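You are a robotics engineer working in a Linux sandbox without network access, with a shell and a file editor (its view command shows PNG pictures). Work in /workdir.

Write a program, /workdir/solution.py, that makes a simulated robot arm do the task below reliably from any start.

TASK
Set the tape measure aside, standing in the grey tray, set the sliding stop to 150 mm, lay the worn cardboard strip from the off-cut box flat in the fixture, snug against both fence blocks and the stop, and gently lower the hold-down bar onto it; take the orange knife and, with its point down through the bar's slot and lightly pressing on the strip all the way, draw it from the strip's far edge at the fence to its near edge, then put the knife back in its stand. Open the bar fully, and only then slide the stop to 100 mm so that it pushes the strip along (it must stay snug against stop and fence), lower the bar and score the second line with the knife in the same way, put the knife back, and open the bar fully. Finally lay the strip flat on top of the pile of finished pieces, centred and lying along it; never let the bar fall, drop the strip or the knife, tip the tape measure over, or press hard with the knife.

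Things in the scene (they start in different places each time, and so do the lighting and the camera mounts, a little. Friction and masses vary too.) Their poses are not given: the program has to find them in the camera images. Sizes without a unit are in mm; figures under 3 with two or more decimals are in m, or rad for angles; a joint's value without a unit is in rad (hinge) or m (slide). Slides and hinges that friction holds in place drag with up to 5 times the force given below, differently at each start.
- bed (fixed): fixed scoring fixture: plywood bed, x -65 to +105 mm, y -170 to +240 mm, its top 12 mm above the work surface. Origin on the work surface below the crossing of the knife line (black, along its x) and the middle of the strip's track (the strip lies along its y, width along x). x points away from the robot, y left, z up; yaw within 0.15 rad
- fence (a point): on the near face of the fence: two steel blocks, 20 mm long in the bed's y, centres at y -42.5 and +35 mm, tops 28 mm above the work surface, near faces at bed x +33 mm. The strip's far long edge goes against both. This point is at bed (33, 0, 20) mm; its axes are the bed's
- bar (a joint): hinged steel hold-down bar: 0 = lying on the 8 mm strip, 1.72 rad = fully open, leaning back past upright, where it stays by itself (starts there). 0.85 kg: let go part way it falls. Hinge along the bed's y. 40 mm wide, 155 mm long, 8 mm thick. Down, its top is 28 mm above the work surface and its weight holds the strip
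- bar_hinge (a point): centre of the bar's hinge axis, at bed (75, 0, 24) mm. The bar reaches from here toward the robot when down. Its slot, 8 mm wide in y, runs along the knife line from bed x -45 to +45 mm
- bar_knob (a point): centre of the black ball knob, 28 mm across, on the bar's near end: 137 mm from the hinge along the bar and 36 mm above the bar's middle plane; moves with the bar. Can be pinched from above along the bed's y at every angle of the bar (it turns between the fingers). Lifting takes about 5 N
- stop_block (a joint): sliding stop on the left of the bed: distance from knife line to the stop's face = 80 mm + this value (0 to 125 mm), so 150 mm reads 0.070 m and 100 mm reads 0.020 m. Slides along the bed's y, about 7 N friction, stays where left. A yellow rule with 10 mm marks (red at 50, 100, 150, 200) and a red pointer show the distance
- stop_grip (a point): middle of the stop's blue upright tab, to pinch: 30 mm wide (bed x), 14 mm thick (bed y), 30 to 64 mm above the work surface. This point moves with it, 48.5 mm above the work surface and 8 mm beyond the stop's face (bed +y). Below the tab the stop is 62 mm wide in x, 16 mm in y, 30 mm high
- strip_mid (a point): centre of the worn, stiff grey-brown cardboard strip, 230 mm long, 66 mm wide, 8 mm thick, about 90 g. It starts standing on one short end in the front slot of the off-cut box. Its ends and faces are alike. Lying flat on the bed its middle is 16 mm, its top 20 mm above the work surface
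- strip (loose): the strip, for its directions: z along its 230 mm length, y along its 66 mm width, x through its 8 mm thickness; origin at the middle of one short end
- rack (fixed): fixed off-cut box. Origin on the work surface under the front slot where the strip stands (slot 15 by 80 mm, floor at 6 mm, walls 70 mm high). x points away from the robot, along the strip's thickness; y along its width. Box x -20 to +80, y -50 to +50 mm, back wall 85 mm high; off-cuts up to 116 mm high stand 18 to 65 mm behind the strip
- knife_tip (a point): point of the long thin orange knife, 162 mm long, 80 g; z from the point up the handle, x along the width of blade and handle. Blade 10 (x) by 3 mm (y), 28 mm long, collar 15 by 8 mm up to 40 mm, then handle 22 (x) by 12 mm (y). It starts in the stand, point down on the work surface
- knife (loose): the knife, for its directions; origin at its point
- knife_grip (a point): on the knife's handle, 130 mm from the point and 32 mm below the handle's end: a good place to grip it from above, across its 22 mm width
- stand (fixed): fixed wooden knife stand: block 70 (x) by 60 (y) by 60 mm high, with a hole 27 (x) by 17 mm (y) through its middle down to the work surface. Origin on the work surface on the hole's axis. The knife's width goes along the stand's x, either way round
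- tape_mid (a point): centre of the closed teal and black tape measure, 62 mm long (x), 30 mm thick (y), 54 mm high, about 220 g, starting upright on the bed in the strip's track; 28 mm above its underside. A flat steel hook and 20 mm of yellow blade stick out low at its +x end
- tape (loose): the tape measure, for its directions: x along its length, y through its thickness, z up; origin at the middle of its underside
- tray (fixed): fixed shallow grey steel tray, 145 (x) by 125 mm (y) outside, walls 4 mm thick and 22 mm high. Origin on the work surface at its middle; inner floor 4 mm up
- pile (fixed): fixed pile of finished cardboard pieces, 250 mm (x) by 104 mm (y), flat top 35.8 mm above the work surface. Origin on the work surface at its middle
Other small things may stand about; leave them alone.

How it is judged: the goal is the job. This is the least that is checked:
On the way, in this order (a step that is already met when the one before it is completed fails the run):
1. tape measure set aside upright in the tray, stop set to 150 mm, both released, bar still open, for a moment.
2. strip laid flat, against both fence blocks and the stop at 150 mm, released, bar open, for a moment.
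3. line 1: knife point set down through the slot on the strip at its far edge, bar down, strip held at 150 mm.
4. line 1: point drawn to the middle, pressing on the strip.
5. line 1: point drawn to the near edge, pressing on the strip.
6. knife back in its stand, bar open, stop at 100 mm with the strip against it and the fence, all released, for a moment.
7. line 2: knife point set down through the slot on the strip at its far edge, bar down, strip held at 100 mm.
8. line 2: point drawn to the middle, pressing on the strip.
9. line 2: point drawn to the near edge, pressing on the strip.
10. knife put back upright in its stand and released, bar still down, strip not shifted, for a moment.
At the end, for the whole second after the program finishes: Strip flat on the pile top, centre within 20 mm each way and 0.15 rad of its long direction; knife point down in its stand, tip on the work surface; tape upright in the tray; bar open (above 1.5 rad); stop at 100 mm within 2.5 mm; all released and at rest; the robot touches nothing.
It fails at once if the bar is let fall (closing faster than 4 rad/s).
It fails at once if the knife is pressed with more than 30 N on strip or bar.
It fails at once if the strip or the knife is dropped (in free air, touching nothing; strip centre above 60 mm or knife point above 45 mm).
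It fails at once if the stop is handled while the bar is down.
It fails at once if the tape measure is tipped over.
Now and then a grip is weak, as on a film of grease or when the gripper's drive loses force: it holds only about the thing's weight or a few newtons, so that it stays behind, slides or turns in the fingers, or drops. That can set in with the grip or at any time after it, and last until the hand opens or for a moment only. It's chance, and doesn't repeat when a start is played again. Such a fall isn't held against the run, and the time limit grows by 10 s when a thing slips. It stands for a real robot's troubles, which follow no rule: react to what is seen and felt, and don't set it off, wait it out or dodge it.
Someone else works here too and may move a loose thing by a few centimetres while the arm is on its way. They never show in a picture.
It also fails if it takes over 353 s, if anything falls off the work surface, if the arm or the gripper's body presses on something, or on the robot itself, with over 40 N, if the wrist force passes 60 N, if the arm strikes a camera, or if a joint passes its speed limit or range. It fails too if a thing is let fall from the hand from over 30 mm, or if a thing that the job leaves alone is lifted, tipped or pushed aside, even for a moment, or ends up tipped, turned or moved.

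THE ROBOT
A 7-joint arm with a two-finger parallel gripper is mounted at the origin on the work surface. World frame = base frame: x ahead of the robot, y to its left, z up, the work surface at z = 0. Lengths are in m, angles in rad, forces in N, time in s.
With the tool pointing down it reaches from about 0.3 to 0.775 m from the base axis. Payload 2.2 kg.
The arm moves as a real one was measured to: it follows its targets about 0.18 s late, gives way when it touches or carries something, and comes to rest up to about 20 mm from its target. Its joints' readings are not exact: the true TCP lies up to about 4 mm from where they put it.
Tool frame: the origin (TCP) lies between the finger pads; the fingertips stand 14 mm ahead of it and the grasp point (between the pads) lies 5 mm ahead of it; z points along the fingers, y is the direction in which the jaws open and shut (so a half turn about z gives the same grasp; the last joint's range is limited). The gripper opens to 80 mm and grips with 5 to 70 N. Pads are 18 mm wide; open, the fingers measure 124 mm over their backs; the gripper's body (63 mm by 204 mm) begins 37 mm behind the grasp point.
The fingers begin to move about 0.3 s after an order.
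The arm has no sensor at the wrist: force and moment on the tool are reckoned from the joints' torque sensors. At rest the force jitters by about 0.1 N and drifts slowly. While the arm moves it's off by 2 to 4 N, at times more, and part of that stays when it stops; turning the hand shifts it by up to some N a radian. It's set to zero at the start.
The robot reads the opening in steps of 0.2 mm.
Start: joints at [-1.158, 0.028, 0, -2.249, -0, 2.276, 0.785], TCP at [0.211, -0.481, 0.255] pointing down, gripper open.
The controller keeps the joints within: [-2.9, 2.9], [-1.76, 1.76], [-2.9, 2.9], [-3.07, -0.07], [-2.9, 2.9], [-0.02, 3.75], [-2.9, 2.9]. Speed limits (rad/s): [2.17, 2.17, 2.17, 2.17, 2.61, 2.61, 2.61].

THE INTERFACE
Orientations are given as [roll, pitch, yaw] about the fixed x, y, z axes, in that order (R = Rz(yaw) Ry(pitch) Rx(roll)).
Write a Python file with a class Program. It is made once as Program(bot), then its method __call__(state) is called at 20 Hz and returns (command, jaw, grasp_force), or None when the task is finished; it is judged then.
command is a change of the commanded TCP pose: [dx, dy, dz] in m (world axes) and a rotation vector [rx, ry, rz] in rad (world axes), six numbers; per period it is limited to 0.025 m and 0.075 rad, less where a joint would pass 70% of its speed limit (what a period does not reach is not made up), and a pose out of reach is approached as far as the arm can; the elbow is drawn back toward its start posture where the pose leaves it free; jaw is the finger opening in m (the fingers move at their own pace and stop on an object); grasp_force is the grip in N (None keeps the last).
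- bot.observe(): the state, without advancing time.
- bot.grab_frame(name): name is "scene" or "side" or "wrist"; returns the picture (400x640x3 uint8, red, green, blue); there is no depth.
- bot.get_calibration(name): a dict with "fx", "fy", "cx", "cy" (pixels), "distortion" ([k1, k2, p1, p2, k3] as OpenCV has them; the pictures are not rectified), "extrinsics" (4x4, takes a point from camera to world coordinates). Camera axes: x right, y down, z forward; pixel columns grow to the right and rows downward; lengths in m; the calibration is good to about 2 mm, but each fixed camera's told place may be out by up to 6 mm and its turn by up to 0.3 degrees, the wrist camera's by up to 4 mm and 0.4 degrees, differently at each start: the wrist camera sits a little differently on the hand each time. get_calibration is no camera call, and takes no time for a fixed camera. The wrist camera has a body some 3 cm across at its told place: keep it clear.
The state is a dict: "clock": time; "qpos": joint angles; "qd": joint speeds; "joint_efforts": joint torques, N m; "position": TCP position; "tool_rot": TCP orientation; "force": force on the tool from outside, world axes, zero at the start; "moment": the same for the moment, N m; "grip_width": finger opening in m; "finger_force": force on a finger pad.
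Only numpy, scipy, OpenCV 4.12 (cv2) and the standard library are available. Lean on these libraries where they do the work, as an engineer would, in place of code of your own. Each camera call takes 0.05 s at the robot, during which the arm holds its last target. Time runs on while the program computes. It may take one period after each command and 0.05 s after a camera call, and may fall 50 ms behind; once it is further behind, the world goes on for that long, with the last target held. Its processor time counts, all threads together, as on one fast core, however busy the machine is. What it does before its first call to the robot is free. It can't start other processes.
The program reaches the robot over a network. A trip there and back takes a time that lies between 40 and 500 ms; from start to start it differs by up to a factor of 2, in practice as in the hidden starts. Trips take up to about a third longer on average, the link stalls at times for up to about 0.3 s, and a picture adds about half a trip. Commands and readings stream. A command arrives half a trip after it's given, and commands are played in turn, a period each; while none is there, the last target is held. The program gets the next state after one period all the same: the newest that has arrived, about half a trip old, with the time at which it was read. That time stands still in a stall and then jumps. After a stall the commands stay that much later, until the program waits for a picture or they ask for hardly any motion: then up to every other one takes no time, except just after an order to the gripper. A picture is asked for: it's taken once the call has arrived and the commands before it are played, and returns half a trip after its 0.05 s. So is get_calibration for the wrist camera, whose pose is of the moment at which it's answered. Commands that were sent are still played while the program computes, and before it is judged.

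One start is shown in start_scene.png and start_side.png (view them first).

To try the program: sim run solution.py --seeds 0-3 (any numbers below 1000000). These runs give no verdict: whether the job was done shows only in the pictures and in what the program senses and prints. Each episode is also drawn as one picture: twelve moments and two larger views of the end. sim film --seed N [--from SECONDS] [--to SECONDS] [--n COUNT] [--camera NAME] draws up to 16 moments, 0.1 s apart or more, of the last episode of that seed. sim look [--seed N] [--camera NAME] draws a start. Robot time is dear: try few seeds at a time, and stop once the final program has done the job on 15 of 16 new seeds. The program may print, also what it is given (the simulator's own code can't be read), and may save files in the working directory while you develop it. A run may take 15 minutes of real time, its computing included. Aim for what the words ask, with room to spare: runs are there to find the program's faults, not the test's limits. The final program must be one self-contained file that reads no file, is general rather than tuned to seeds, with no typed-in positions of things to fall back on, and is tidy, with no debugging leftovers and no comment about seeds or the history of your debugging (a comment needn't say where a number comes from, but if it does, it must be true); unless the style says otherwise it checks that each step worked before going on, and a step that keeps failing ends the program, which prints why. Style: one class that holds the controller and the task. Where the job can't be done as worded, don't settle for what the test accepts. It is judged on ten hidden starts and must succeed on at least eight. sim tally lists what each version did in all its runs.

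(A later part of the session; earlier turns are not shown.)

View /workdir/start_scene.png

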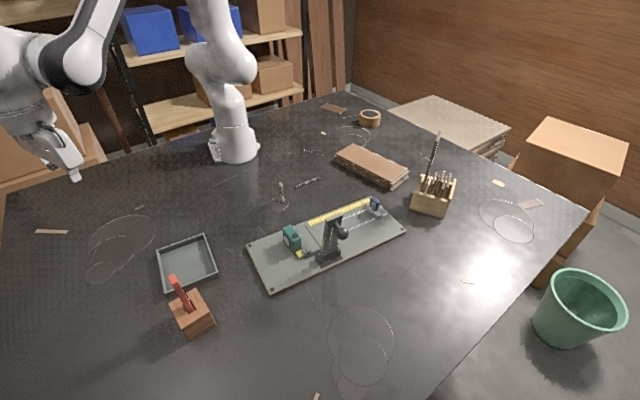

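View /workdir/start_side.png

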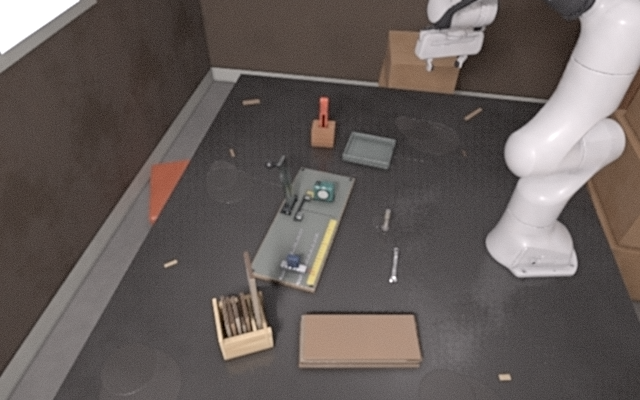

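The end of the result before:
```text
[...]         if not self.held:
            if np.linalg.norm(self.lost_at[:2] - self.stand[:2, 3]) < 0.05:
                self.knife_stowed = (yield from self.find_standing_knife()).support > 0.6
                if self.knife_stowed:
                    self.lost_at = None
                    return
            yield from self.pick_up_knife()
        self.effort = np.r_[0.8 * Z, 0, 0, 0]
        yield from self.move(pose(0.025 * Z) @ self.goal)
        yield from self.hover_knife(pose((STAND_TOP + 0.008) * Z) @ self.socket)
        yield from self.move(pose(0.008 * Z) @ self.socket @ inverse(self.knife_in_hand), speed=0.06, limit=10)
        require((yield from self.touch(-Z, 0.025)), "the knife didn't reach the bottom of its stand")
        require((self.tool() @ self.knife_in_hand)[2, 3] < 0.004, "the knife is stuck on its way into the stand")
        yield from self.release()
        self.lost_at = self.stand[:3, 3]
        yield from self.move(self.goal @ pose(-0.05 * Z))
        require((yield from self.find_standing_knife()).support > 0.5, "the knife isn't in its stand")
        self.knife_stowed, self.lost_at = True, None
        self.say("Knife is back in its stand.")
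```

```bash
cd /workdir && python3 dev/rec.py 14 l | tail -30; cat dev/rec.py dev/hook.py dev/inject.py dev/an15.py; sim tally
```

```text
9 22.5 set_tape_aside<run
10 28.4 look_down_on<set_tape_aside
11 30.6 look_from<set_tape_aside
12 32.7 set_tape_aside<run
13 39.4 look_down_on<set_tape_aside
14 41.6 look_from<set_tape_aside
15 43.7 set_tape_aside<run
16 52.5 look_from<set_tape_aside
17 59.7 look_from<read_stop
18 72.1 look_from<read_stop
19 75.5 look_from<find_standing_strip
20 88.2 look_down_on<find_fallen
21 91.3 look_down_on<find_fallen
22 93.3 look_down_on<find_fallen
23 111.6 look_from<find_lying_strip
24 123.7 look_from<find_lying_strip
25 136.2 look_from<swing_bar
26 139.2 find_standing_knife<score_line
27 146.8 watch_knife<hover_knife
28 149.5 watch_knife<hover_knife
29 151.6 watch_knife<score_line
30 157.3 watch_knife<score_line
31 161.0 watch_knife<hover_knife
32 163.3 watch_knife<hover_knife
33 169.5 watch_knife<hover_knife
34 171.9 watch_knife<hover_knife
35 178.2 watch_knife<hover_knife
36 180.7 watch_knife<hover_knife
37 185.3 watch_knife<hover_knife
38 187.8 watch_knife<hover_knife
import sys; sys.path.insert(0,'/workdir'); sys.path.insert(0,'/workdir/dev')
import numpy as np, cv2, pickle, time
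import solution as S
from solution import *
from plot import *
np.set_printoptions(precision=3,suppress=True,linewidth=180)
def load(n):
    f=open('/workdir/data/r%s.pkl'%n,'rb'); R={'view':[],'fit':[],'tick':[],'end':[]}
    while 1:
        try: x=pickle.load(f)
        except Exception: return R
        R[x[0]].append(x[1:])
def mkview(v):
    c=cv2.transform(v[1].astype(np.float32),CHANNELS)
    if len(v)>9: c[np.unpackbits(v[9]).reshape(400,640)>0]=np.nan
    return View(c,v[2],v[3],v[4])
def overlay(im,view,items,k=1):
    im=cv2.resize(im,None,fx=k,fy=k,interpolation=cv2.INTER_CUBIC) if k!=1 else im.copy()
    for cam,shape,T in items:
        t=trace(view if cam is None else view._replace(camera=cam),shape,T,1)
        if not t: continue
        o,w=peaks(t,1)
        for p,oo,ww in zip(t.pixel,o,w):
            cv2.circle(im,tuple(np.int32(((p+.5)*k-.5)*16)),16,(0,255,0) if ww>.25 and abs(oo)<1.5 else (255,0,255),-1,cv2.LINE_AA,4)
    return im
def show(R,i,k=1,raw=False):
    v=R['view'][i]; bestf={}
    for f in R['fit']:
        if f[0]==i:
            key=len(f[2][0])
            if key not in bestf or f[5]>=bestf[key][5]: bestf[key]=f
    im=overlay(v[1],mkview(v),[] if raw else [(f[1],Shape(*f[2]),f[3]) for f in bestf.values()],k)
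    cv2.putText(im,'%d t%.0f %s %s'%(i,v[5],v[8],[round(float(f[5]),2) for f in bestf.values()]),(4,14),0,.5,(255,255,0),1,cv2.LINE_AA)
    return im
def motion(R,t0,t1,fn='pics/b.png',point=(0,0,0)):
    T=[x for x in R['tick'] if t0<=x[0]['clock']<=t1]; t=[x[0]['clock'] for x in T]
    tool=[kinematics(x[0]['qpos']+x[5])[0] for x in T]; B=inverse(T[-1][6])
    P=np.array([apply(B@a,point) for a in tool])*1e3; G=np.array([apply(B@x[1],point) for x in T])*1e3; E=np.array([twist(x[1],a)[3:] for a,x in zip(tool,T)])*1e3
    plot([(n+' (bed) actual, goal',t,np.c_[P[:,i],G[:,i]]) for i,n in enumerate('xyz')]+[('err',t,np.clip(P-G,-8,8)),('rot err',t,np.clip(E,-50,50)),('force',t,[x[0]['force']-T[0][0]['force'] for x in T]),('effort',t,[x[3][:3] for x in T]),('width, finger force',t,[(x[0]['grip_width']*1e3,x[0]['finger_force']) for x in T])],fn,H=170)
if __name__=='__main__':
    R=load(sys.argv[1])
    if sys.argv[2]=='m': motion(R,float(sys.argv[3]),float(sys.argv[4]),point=(0,0,float(sys.argv[5]) if len(sys.argv)>5 else 0))
    elif sys.argv[2]=='l':
        for v in R['view']: print(v[0],round(v[5],1),v[8])
    else:
        ids=eval('np.r_[%s]'%sys.argv[2]); ids=[i for i in ids if i<len(R['view'])]
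        k=float(sys.argv[3]) if len(sys.argv)>3 else 1
        sheet([show(R,i,k) for i in ids],'pics/a.png',min(len(ids),max(1,int(3/k))))


# ---- development hooks
import pickle, os, time, sys
_fit=fit; _Base=Program; _rec=None
def _put(*x): pickle.dump(x,_rec); 
def fit(views,shape,place,span,sweep=True):
    f=_fit(views,shape,place,span,sweep)
    for view in views: _put('fit',_ids.get(id(view.channels)),view.camera,tuple(shape),f.pose,f.values,f.support,sys._getframe(1).f_code.co_name+'<'+sys._getframe(2).f_code.co_name)
    return f
_ids={}; _keep=[]
class Program(_Base):
    def __init__(s,bot):
        global _rec
        k=max([int(f[1:-4]) for f in os.listdir('/workdir/data') if f[0]=='r']+[0])
        while 1:
            k+=1; n='/workdir/data/r%d.pkl'%k
            try: _rec=open(n,'xb',buffering=0); break
            except FileExistsError: pass
        print('LOG',n); np.set_printoptions(precision=3,suppress=True,linewidth=200)
        s.where=None; s.marks=[]
        class B:
            observe=staticmethod(bot.observe); get_calibration=staticmethod(bot.get_calibration)
            def grab_frame(b,n): b.last=bot.grab_frame(n); return b.last
        super().__init__(B())
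    def stack(s):
        g=s.job; out=[]
        while g is not None and hasattr(g,'gi_code'): out.append(g.gi_code.co_name); g=g.gi_yieldfrom
        return out[1:]
    def look(s,name='wrist'):
        v=super().look(name); k=_ids[id(v.channels)]=len(_keep); _keep.append(v.channels)
        _put('view',k,s.bot.last,v.lens,v.camera,v.joints,s.state['clock'],s.tool(),s.bed,sys._getframe(1).f_code.co_name+'<'+sys._getframe(2).f_code.co_name,np.packbits(np.isnan(v.channels[...,0])),s.mount)
        return v
    def __call__(s,st):
        c=super().__call__(st); w=s.stack()
        _put('tick',st,s.goal,s.sent,s.effort,s.trim,s.joint_error,s.bed,w,s.jaw)
        weak=s.held is not None and st['finger_force']<0.8*min(s.grip,getattr(s,'g0',99)); s.g0=s.grip
        if weak!=getattr(s,'weak',False): s.weak=weak; print('WEAK' if weak else 'firm',round(st['clock'],1),round(st['finger_force'],1),round(st['grip_width']*1e3,1),w[:2])
        if w[:1]!=s.where: s.where=w[:1]; s.marks.append('%s@%.0f'%(w[0] if w else 'end',st['clock']))
        if c is None: print(*s.marks); print('errors',s.errors*ERROR_SIZES*1e3); _put('end',s.errors*ERROR_SIZES,s.sightings,s.rough_bed,s.told_mount)
        return c

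_Logged=Program
class Program(_Logged):
    def __init__(s,bot):
        super().__init__(bot); s.todo=list(INJECT); s.count=0; s.open=0
    def __call__(s,st):
        c=super().__call__(st)
        if c is None: return c
        w=s.stack()
        if s.todo and s.todo[0]=='end' and w[:1]==[STOP_AT]: return None
        if s.todo and s.todo[0]!='end' and s.held and w[:len(s.todo[0][0])]==s.todo[0][0]:
            s.count+=1
            if s.count>=s.todo[0][1]*20: print('INJECT',s.todo.pop(0),round(st['clock'],1)); s.count=0; s.open=8; s.w=st['grip_width']
        if s.open: s.open-=1; c=(c[0],s.w+.006,c[2])
        return c
from rec import *
R=load(sys.argv[1]); V=R['view']
class P(Program):
    def __init__(s): pass
    def look(s): return mkview(s.v)
    def tool(s): return s.v[6]
p=P(); new=True
for i,v in enumerate(V):
    if v[8].startswith('find_standing_knife'):
        f=[f for f in R['fit'] if f[0]==i][-1]; new=True
    if v[8].startswith('watch_knife'):
        if new:
            T=[x for x in R['tick'] if x[0]['clock']>V[i-1][5] and x[7][:2]==['score_line','move']][0]
            p.knife_in_hand=inverse(kinematics(T[0]['qpos']+T[5])[0])@f[3]; new=False
        p.v=v; b=p.knife_in_hand; t=time.process_time(); d=p.watch_knife()
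        print(i,(p.knife_in_hand-b)[:3,3]*1e3,apply(inverse(v[7])@v[6],p.knife_in_hand[:3,3])*1e3,round(time.process_time()-t,2))
version 1, dev/probe0.py: 16 runs, on seeds 0-15; peak wrist force 0 N, highest fall 0 mm, largest shift of a thing to be left alone 0 mm
version 2, dev/probe1.py: 1 runs, on seeds 0; peak wrist force 42 N, highest fall 0 mm, largest shift of a thing to be left alone 0 mm
version 3, dev/probe2.py: 1 runs, on seeds 0; peak wrist force 2 N, highest fall 0 mm, largest shift of a thing to be left alone 0 mm
version 4, dev/logged.py: 1 runs, on seeds 0; peak wrist force 6 N, highest fall 0 mm, largest shift of a thing to be left alone 0 mm
version 5, dev/logged.py: 1 runs, on seeds 0; peak wrist force 12 N, highest fall 0 mm, largest shift of a thing to be left alone 0 mm
version 6, dev/logged.py: 1 runs, on seeds 0; peak wrist force 12 N, highest fall 2 mm, largest shift of a thing to be left alone 0 mm
version 7, dev/logged.py: 1 runs, on seeds 0; peak wrist force 0 N, highest fall 0 mm, largest shift of a thing to be left alone 0 mm
version 8, dev/logged.py: 1 runs, on seeds 0; peak wrist force 13 N, highest fall 0 mm, largest shift of a thing to be left alone 0 mm
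version 9, dev/logged.py: 4 runs, on seeds 1-4; peak wrist force 15 N, highest fall 1 mm, largest shift of a thing to be left alone 0 mm
version 10, dev/logged.py: 4 runs, on seeds 1,5-7; peak wrist force 25 N, highest fall 9 mm, largest shift of a thing to be left alone 0 mm
version 11, dev/logged.py: 1 runs, on seeds 1; peak wrist force 13 N, highest fall 0 mm, largest shift of a thing to be left alone 0 mm
version 12, dev/injA.py: 1 runs, on seeds 5; peak wrist force 14 N, highest fall 90 mm, largest shift of a thing to be left alone 0 mm
The program as it stands hasn't run.
```

```bash
cd /workdir && python3 dev/rec.py 14 28,30,31,32,33,34 1
```

View /workdir/pics/a.png

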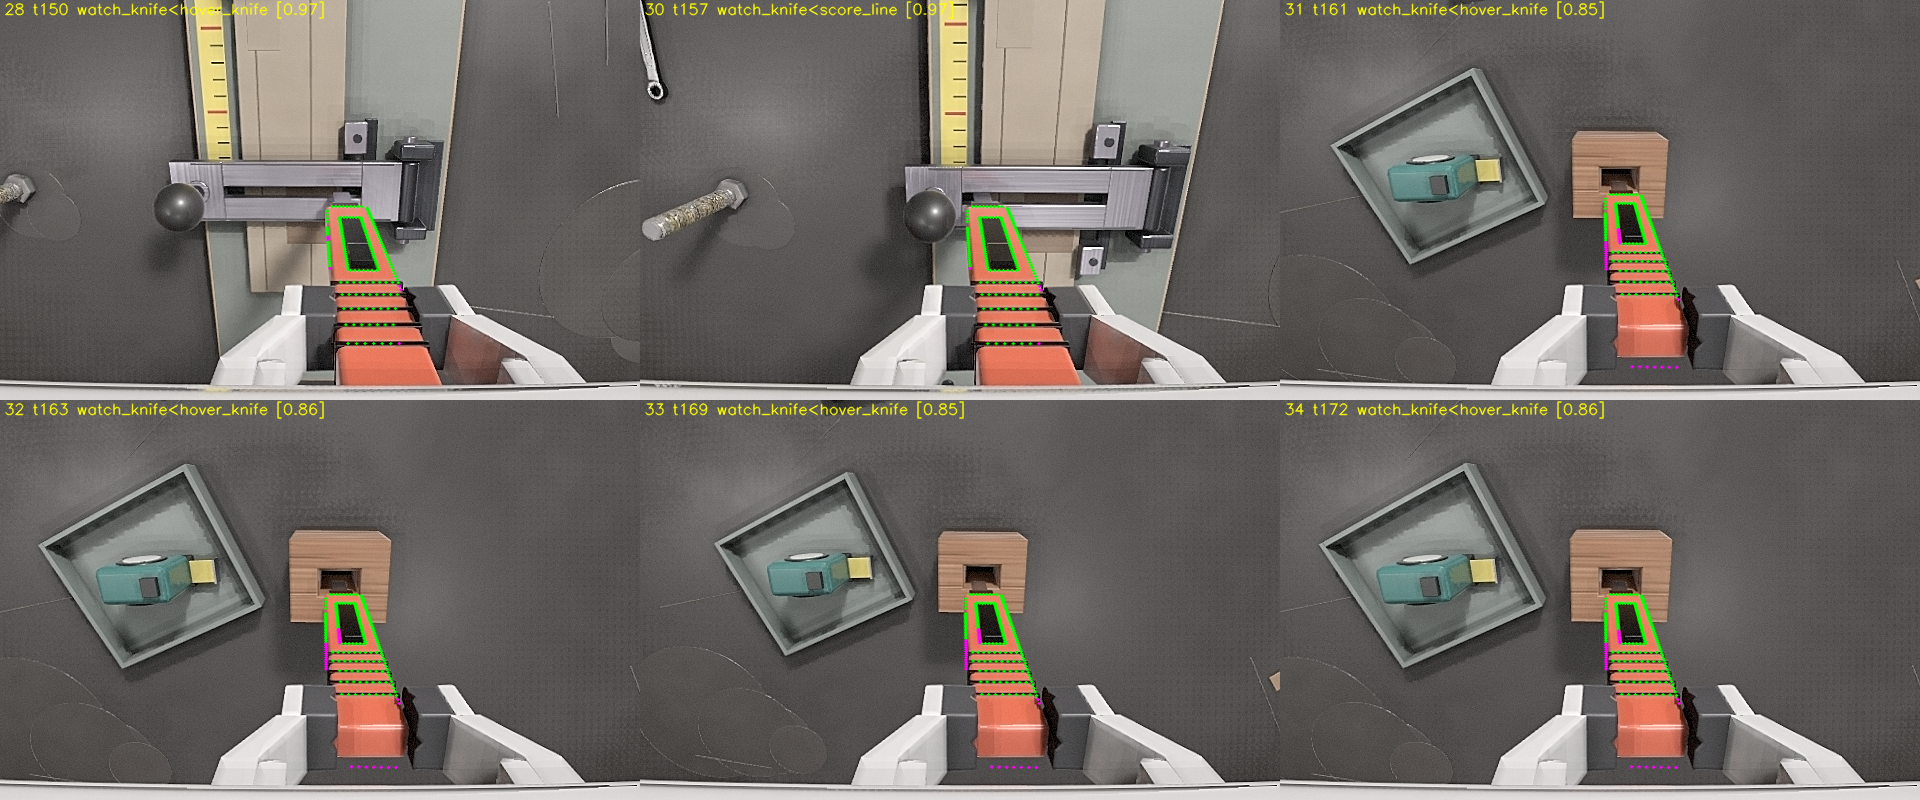

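```bash
cd /workdir && cat > dev/an16.py <<'E'
from rec import *
R=load(sys.argv[1]); V=R['view']
# reference in-hand pose from the first standing view
def ref(i):
    j=max(k for k in range(i) if V[k][8].startswith('find_standing_knife<score'))
    f=[f for f in R['fit'] if f[0]==j][-1]
    T=[x for x in R['tick'] if x[0]['clock']>V[j][5] and x[7][:2]==['score_line','move']][0]
    return inverse(kinematics(T[0]['qpos']+T[5])[0])@f[3]
for i in eval('np.r_[%s]'%sys.argv[2]):
    v=V[i]; view=mkview(v); tool=v[6]; before=ref(i)
    def refined(slide=0.0, turn=0.0, sideways=0.0):
        start = pose(rotvec=turn * Y) @ before @ pose(slide * X)
        return fit([view], KNIFE, lambda v: tool @ pose(v[:3], (v[3], v[4], 0)) @ start,(sideways + 1e-5, 0.001, 0.004, 0.01, 0.06))
    print(i,'before tip',before[:3,3]*1e3, 'axis',before[:3,0])
    t=time.process_time()
    fs=[refined(s,tn,0.006) for s in np.arange(-0.028,0.015,0.007) for tn in np.arange(-.36,.4,.12)]
    print(time.process_time()-t)
    for f in sorted(fs,key=lambda f:-f.support)[:5]:
        K=inverse(tool)@f.pose
        print('  ',round(f.support,3),'tip',K[:3,3]*1e3,'axis',K[:3,0],'at pads',apply(K,(K[2,3]-.005,0,0))*1e3, 'sd',np.sqrt(np.diag(np.linalg.inv(f.information/.16+np.eye(5))))*1e3)
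E
python3 dev/an16.py 14 27,28,30,31,32,34
```

```text
27 before tip [ -0.013  -0.036 135.649] axis [ 0.002 -0.002 -1.   ]
3.5719528929999997
   0.98 tip [  0.159   0.51  136.58 ] axis [-0.009 -0.003 -1.   ] at pads [-1.06   0.161  5.006] sd [0.226 0.108 0.315 1.343 1.615]
   0.98 tip [  0.14    0.522 136.432] axis [-0.008 -0.003 -1.   ] at pads [-0.959  0.127  5.005] sd [0.222 0.107 0.309 1.321 1.58 ]
   0.98 tip [  0.138   0.507 136.314] axis [-0.008 -0.003 -1.   ] at pads [-0.878  0.105  5.005] sd [0.222 0.107 0.309 1.315 1.577]
   0.98 tip [  0.165   0.483 135.974] axis [-0.006 -0.003 -1.   ] at pads [-0.651  0.031  5.003] sd [0.209 0.097 0.305 1.304 1.561]
   0.974 tip [  0.191   0.468 135.641] axis [-0.005 -0.004 -1.   ] at pads [-0.43  -0.044  5.002] sd [0.197 0.089 0.303 1.298 1.552]
28 before tip [ -0.013  -0.036 135.649] axis [ 0.002 -0.002 -1.   ]
3.4539189599999993
   0.974 tip [  0.158   0.41  136.164] axis [-0.007 -0.002 -1.   ] at pads [-0.791  0.093  5.004] sd [0.226 0.109 0.314 1.33  1.599]
   0.974 tip [  0.154   0.403 136.064] axis [-0.007 -0.003 -1.   ] at pads [-0.724  0.073  5.003] sd [0.225 0.108 0.313 1.322 1.592]
   0.974 tip [  0.179   0.383 135.718] axis [-0.005 -0.003 -1.   ] at pads [-0.492 -0.004  5.002] sd [0.212 0.099 0.309 1.313 1.575]
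   0.971 tip [  0.198   0.375 135.406] axis [-0.004 -0.003 -1.   ] at pads [-0.285 -0.078  5.002] sd [0.2   0.09  0.306 1.307 1.563]
   0.963 tip [  0.191   0.374 135.293] axis [-0.003 -0.004 -1.   ] at pads [-0.208 -0.102  5.001] sd [0.199 0.09  0.306 1.31  1.558]
30 before tip [ -0.013  -0.036 135.649] axis [ 0.002 -0.002 -1.   ]
3.1948519930000003
   0.98 tip [  0.1     0.551 136.633] axis [-0.01  -0.003 -1.   ] at pads [-1.152  0.127  5.007] sd [0.217 0.106 0.302 1.32  1.562]
   0.974 tip [  0.098   0.546 136.513] axis [-0.009 -0.003 -1.   ] at pads [-1.07   0.102  5.006] sd [0.217 0.106 0.302 1.317 1.559]
   0.974 tip [  0.114   0.544 136.224] axis [-0.008 -0.004 -1.   ] at pads [-0.874  0.036  5.005] sd [0.205 0.097 0.299 1.31  1.545]
   0.974 tip [  0.128   0.542 135.959] axis [-0.006 -0.004 -1.   ] at pads [-0.696 -0.022  5.004] sd [0.194 0.088 0.298 1.307 1.538]
   0.974 tip [  0.111   0.536 135.822] axis [-0.005 -0.004 -1.   ] at pads [-0.603 -0.051  5.003] sd [0.194 0.089 0.297 1.31  1.528]
31 before tip [ -0.013  -0.036 135.649] axis [ 0.002 -0.002 -1.   ]
3.451385962
   0.982 tip [ -0.339  -0.055 167.717] axis [-0.045  0.005 -0.999] at pads [-7.581  0.743  5.163] sd [0.172 0.094 0.246 1.047 1.262]
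   0.982 tip [ -0.353  -0.046 167.652] axis [-0.044  0.005 -0.999] at pads [-7.528  0.723  5.16 ] sd [0.173 0.094 0.248 1.044 1.263]
   0.982 tip [ -0.303  -0.03  167.171] axis [-0.043  0.004 -0.999] at pads [-7.198  0.602  5.148] sd [0.179 0.092 0.274 1.062 1.302]
   0.982 tip [ -0.364  -0.035 167.58 ] axis [-0.044  0.005 -0.999] at pads [-7.471  0.701  5.157] sd [0.175 0.094 0.251 1.045 1.265]
   0.982 tip [ -0.222  -0.007 166.439] axis [-0.04   0.003 -0.999] at pads [-6.705  0.423  5.131] sd [0.186 0.09  0.303 1.086 1.351]
32 before tip [ -0.013  -0.036 135.649] axis [ 0.002 -0.002 -1.   ]
3.2909976509999996
   0.988 tip [ -0.188   0.016 166.366] axis [-0.04   0.002 -0.999] at pads [-6.659  0.366  5.13 ] sd [0.178 0.088 0.288 1.077 1.299]
   0.982 tip [ -0.266  -0.01  167.279] axis [-0.043  0.004 -0.999] at pads [-7.278  0.581  5.153] sd [0.176 0.091 0.268 1.063 1.282]
   0.982 tip [ -0.189   0.006 166.597] axis [-0.041  0.003 -0.999] at pads [-6.82   0.417  5.137] sd [0.183 0.089 0.297 1.088 1.33 ]
   0.982 tip [ -0.295   0.001 167.275] axis [-0.043  0.004 -0.999] at pads [-7.265  0.575  5.151] sd [0.175 0.091 0.267 1.064 1.281]
   0.977 tip [ -0.3    -0.026 167.797] axis [-0.045  0.005 -0.999] at pads [-7.644  0.707  5.167] sd [0.17  0.094 0.242 1.053 1.245]
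34 before tip [ -0.013  -0.036 135.649] axis [ 0.002 -0.002 -1.   ]
3.695089290000002
   0.982 tip [ -0.325  -0.069 167.717] axis [-0.045  0.005 -0.999] at pads [-7.581  0.741  5.164] sd [0.171 0.093 0.244 1.049 1.248]
   0.982 tip [ -0.29   -0.05  167.193] axis [-0.043  0.004 -0.999] at pads [-7.214  0.61   5.149] sd [0.177 0.091 0.271 1.061 1.286]
   0.982 tip [ -0.216  -0.03  166.531] axis [-0.041  0.003 -0.999] at pads [-6.77   0.448  5.134] sd [0.183 0.089 0.298 1.085 1.332]
   0.982 tip [ -0.356  -0.051 167.587] axis [-0.044  0.005 -0.999] at pads [-7.474  0.705  5.158] sd [0.173 0.094 0.249 1.046 1.252]
   0.982 tip [ -0.314  -0.04  167.171] axis [-0.042  0.004 -0.999] at pads [-7.188  0.601  5.147] sd [0.177 0.091 0.271 1.062 1.288]
```

```bash
cd /workdir && ls data/ && cat > dev/an17.py <<'E'
from rec import *
for n in sys.argv[1:]:
    R=load(n); V=R['view']; out=[]
    for i,v in enumerate(V):
        if v[8].startswith('watch_knife'):
            fs=[f for f in R['fit'] if f[0]==i]
            if fs: out.append('%.2f'%fs[0][5]+('/%.2f'%max(f[5] for f in fs) if len(fs)>1 else ''))
    print(n,*out)
E
python3 dev/an17.py 4 5 6 7 8 13 14
```

```text
p0_000.pkl
p0_001.pkl
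p0_002.pkl
p0_003.pkl
p0_004.pkl
p0_005.pkl
p0_006.pkl
p0_007.pkl
p0_008.pkl
p0_009.pkl
p0_010.pkl
p0_011.pkl
p0_012.pkl
p0_013.pkl
p0_014.pkl
p1.pkl
p2_0.pkl
r1.pkl
r10.pkl
r11.pkl
r12.pkl
r13.pkl
r14.pkl
r2.pkl
r3.pkl
r4.pkl
r5.pkl
r6.pkl
r7.pkl
r8.pkl
r9.pkl
4
5
6
7
8
13 0.94 0.97 0.96 0.99 0.94 0.88 0.86 0.91 0.95 0.99 0.99 0.95
14 0.96 0.97 0.94 0.97 0.59/0.85 0.86 0.85 0.86 0.85 0.86 0.85 0.85
```

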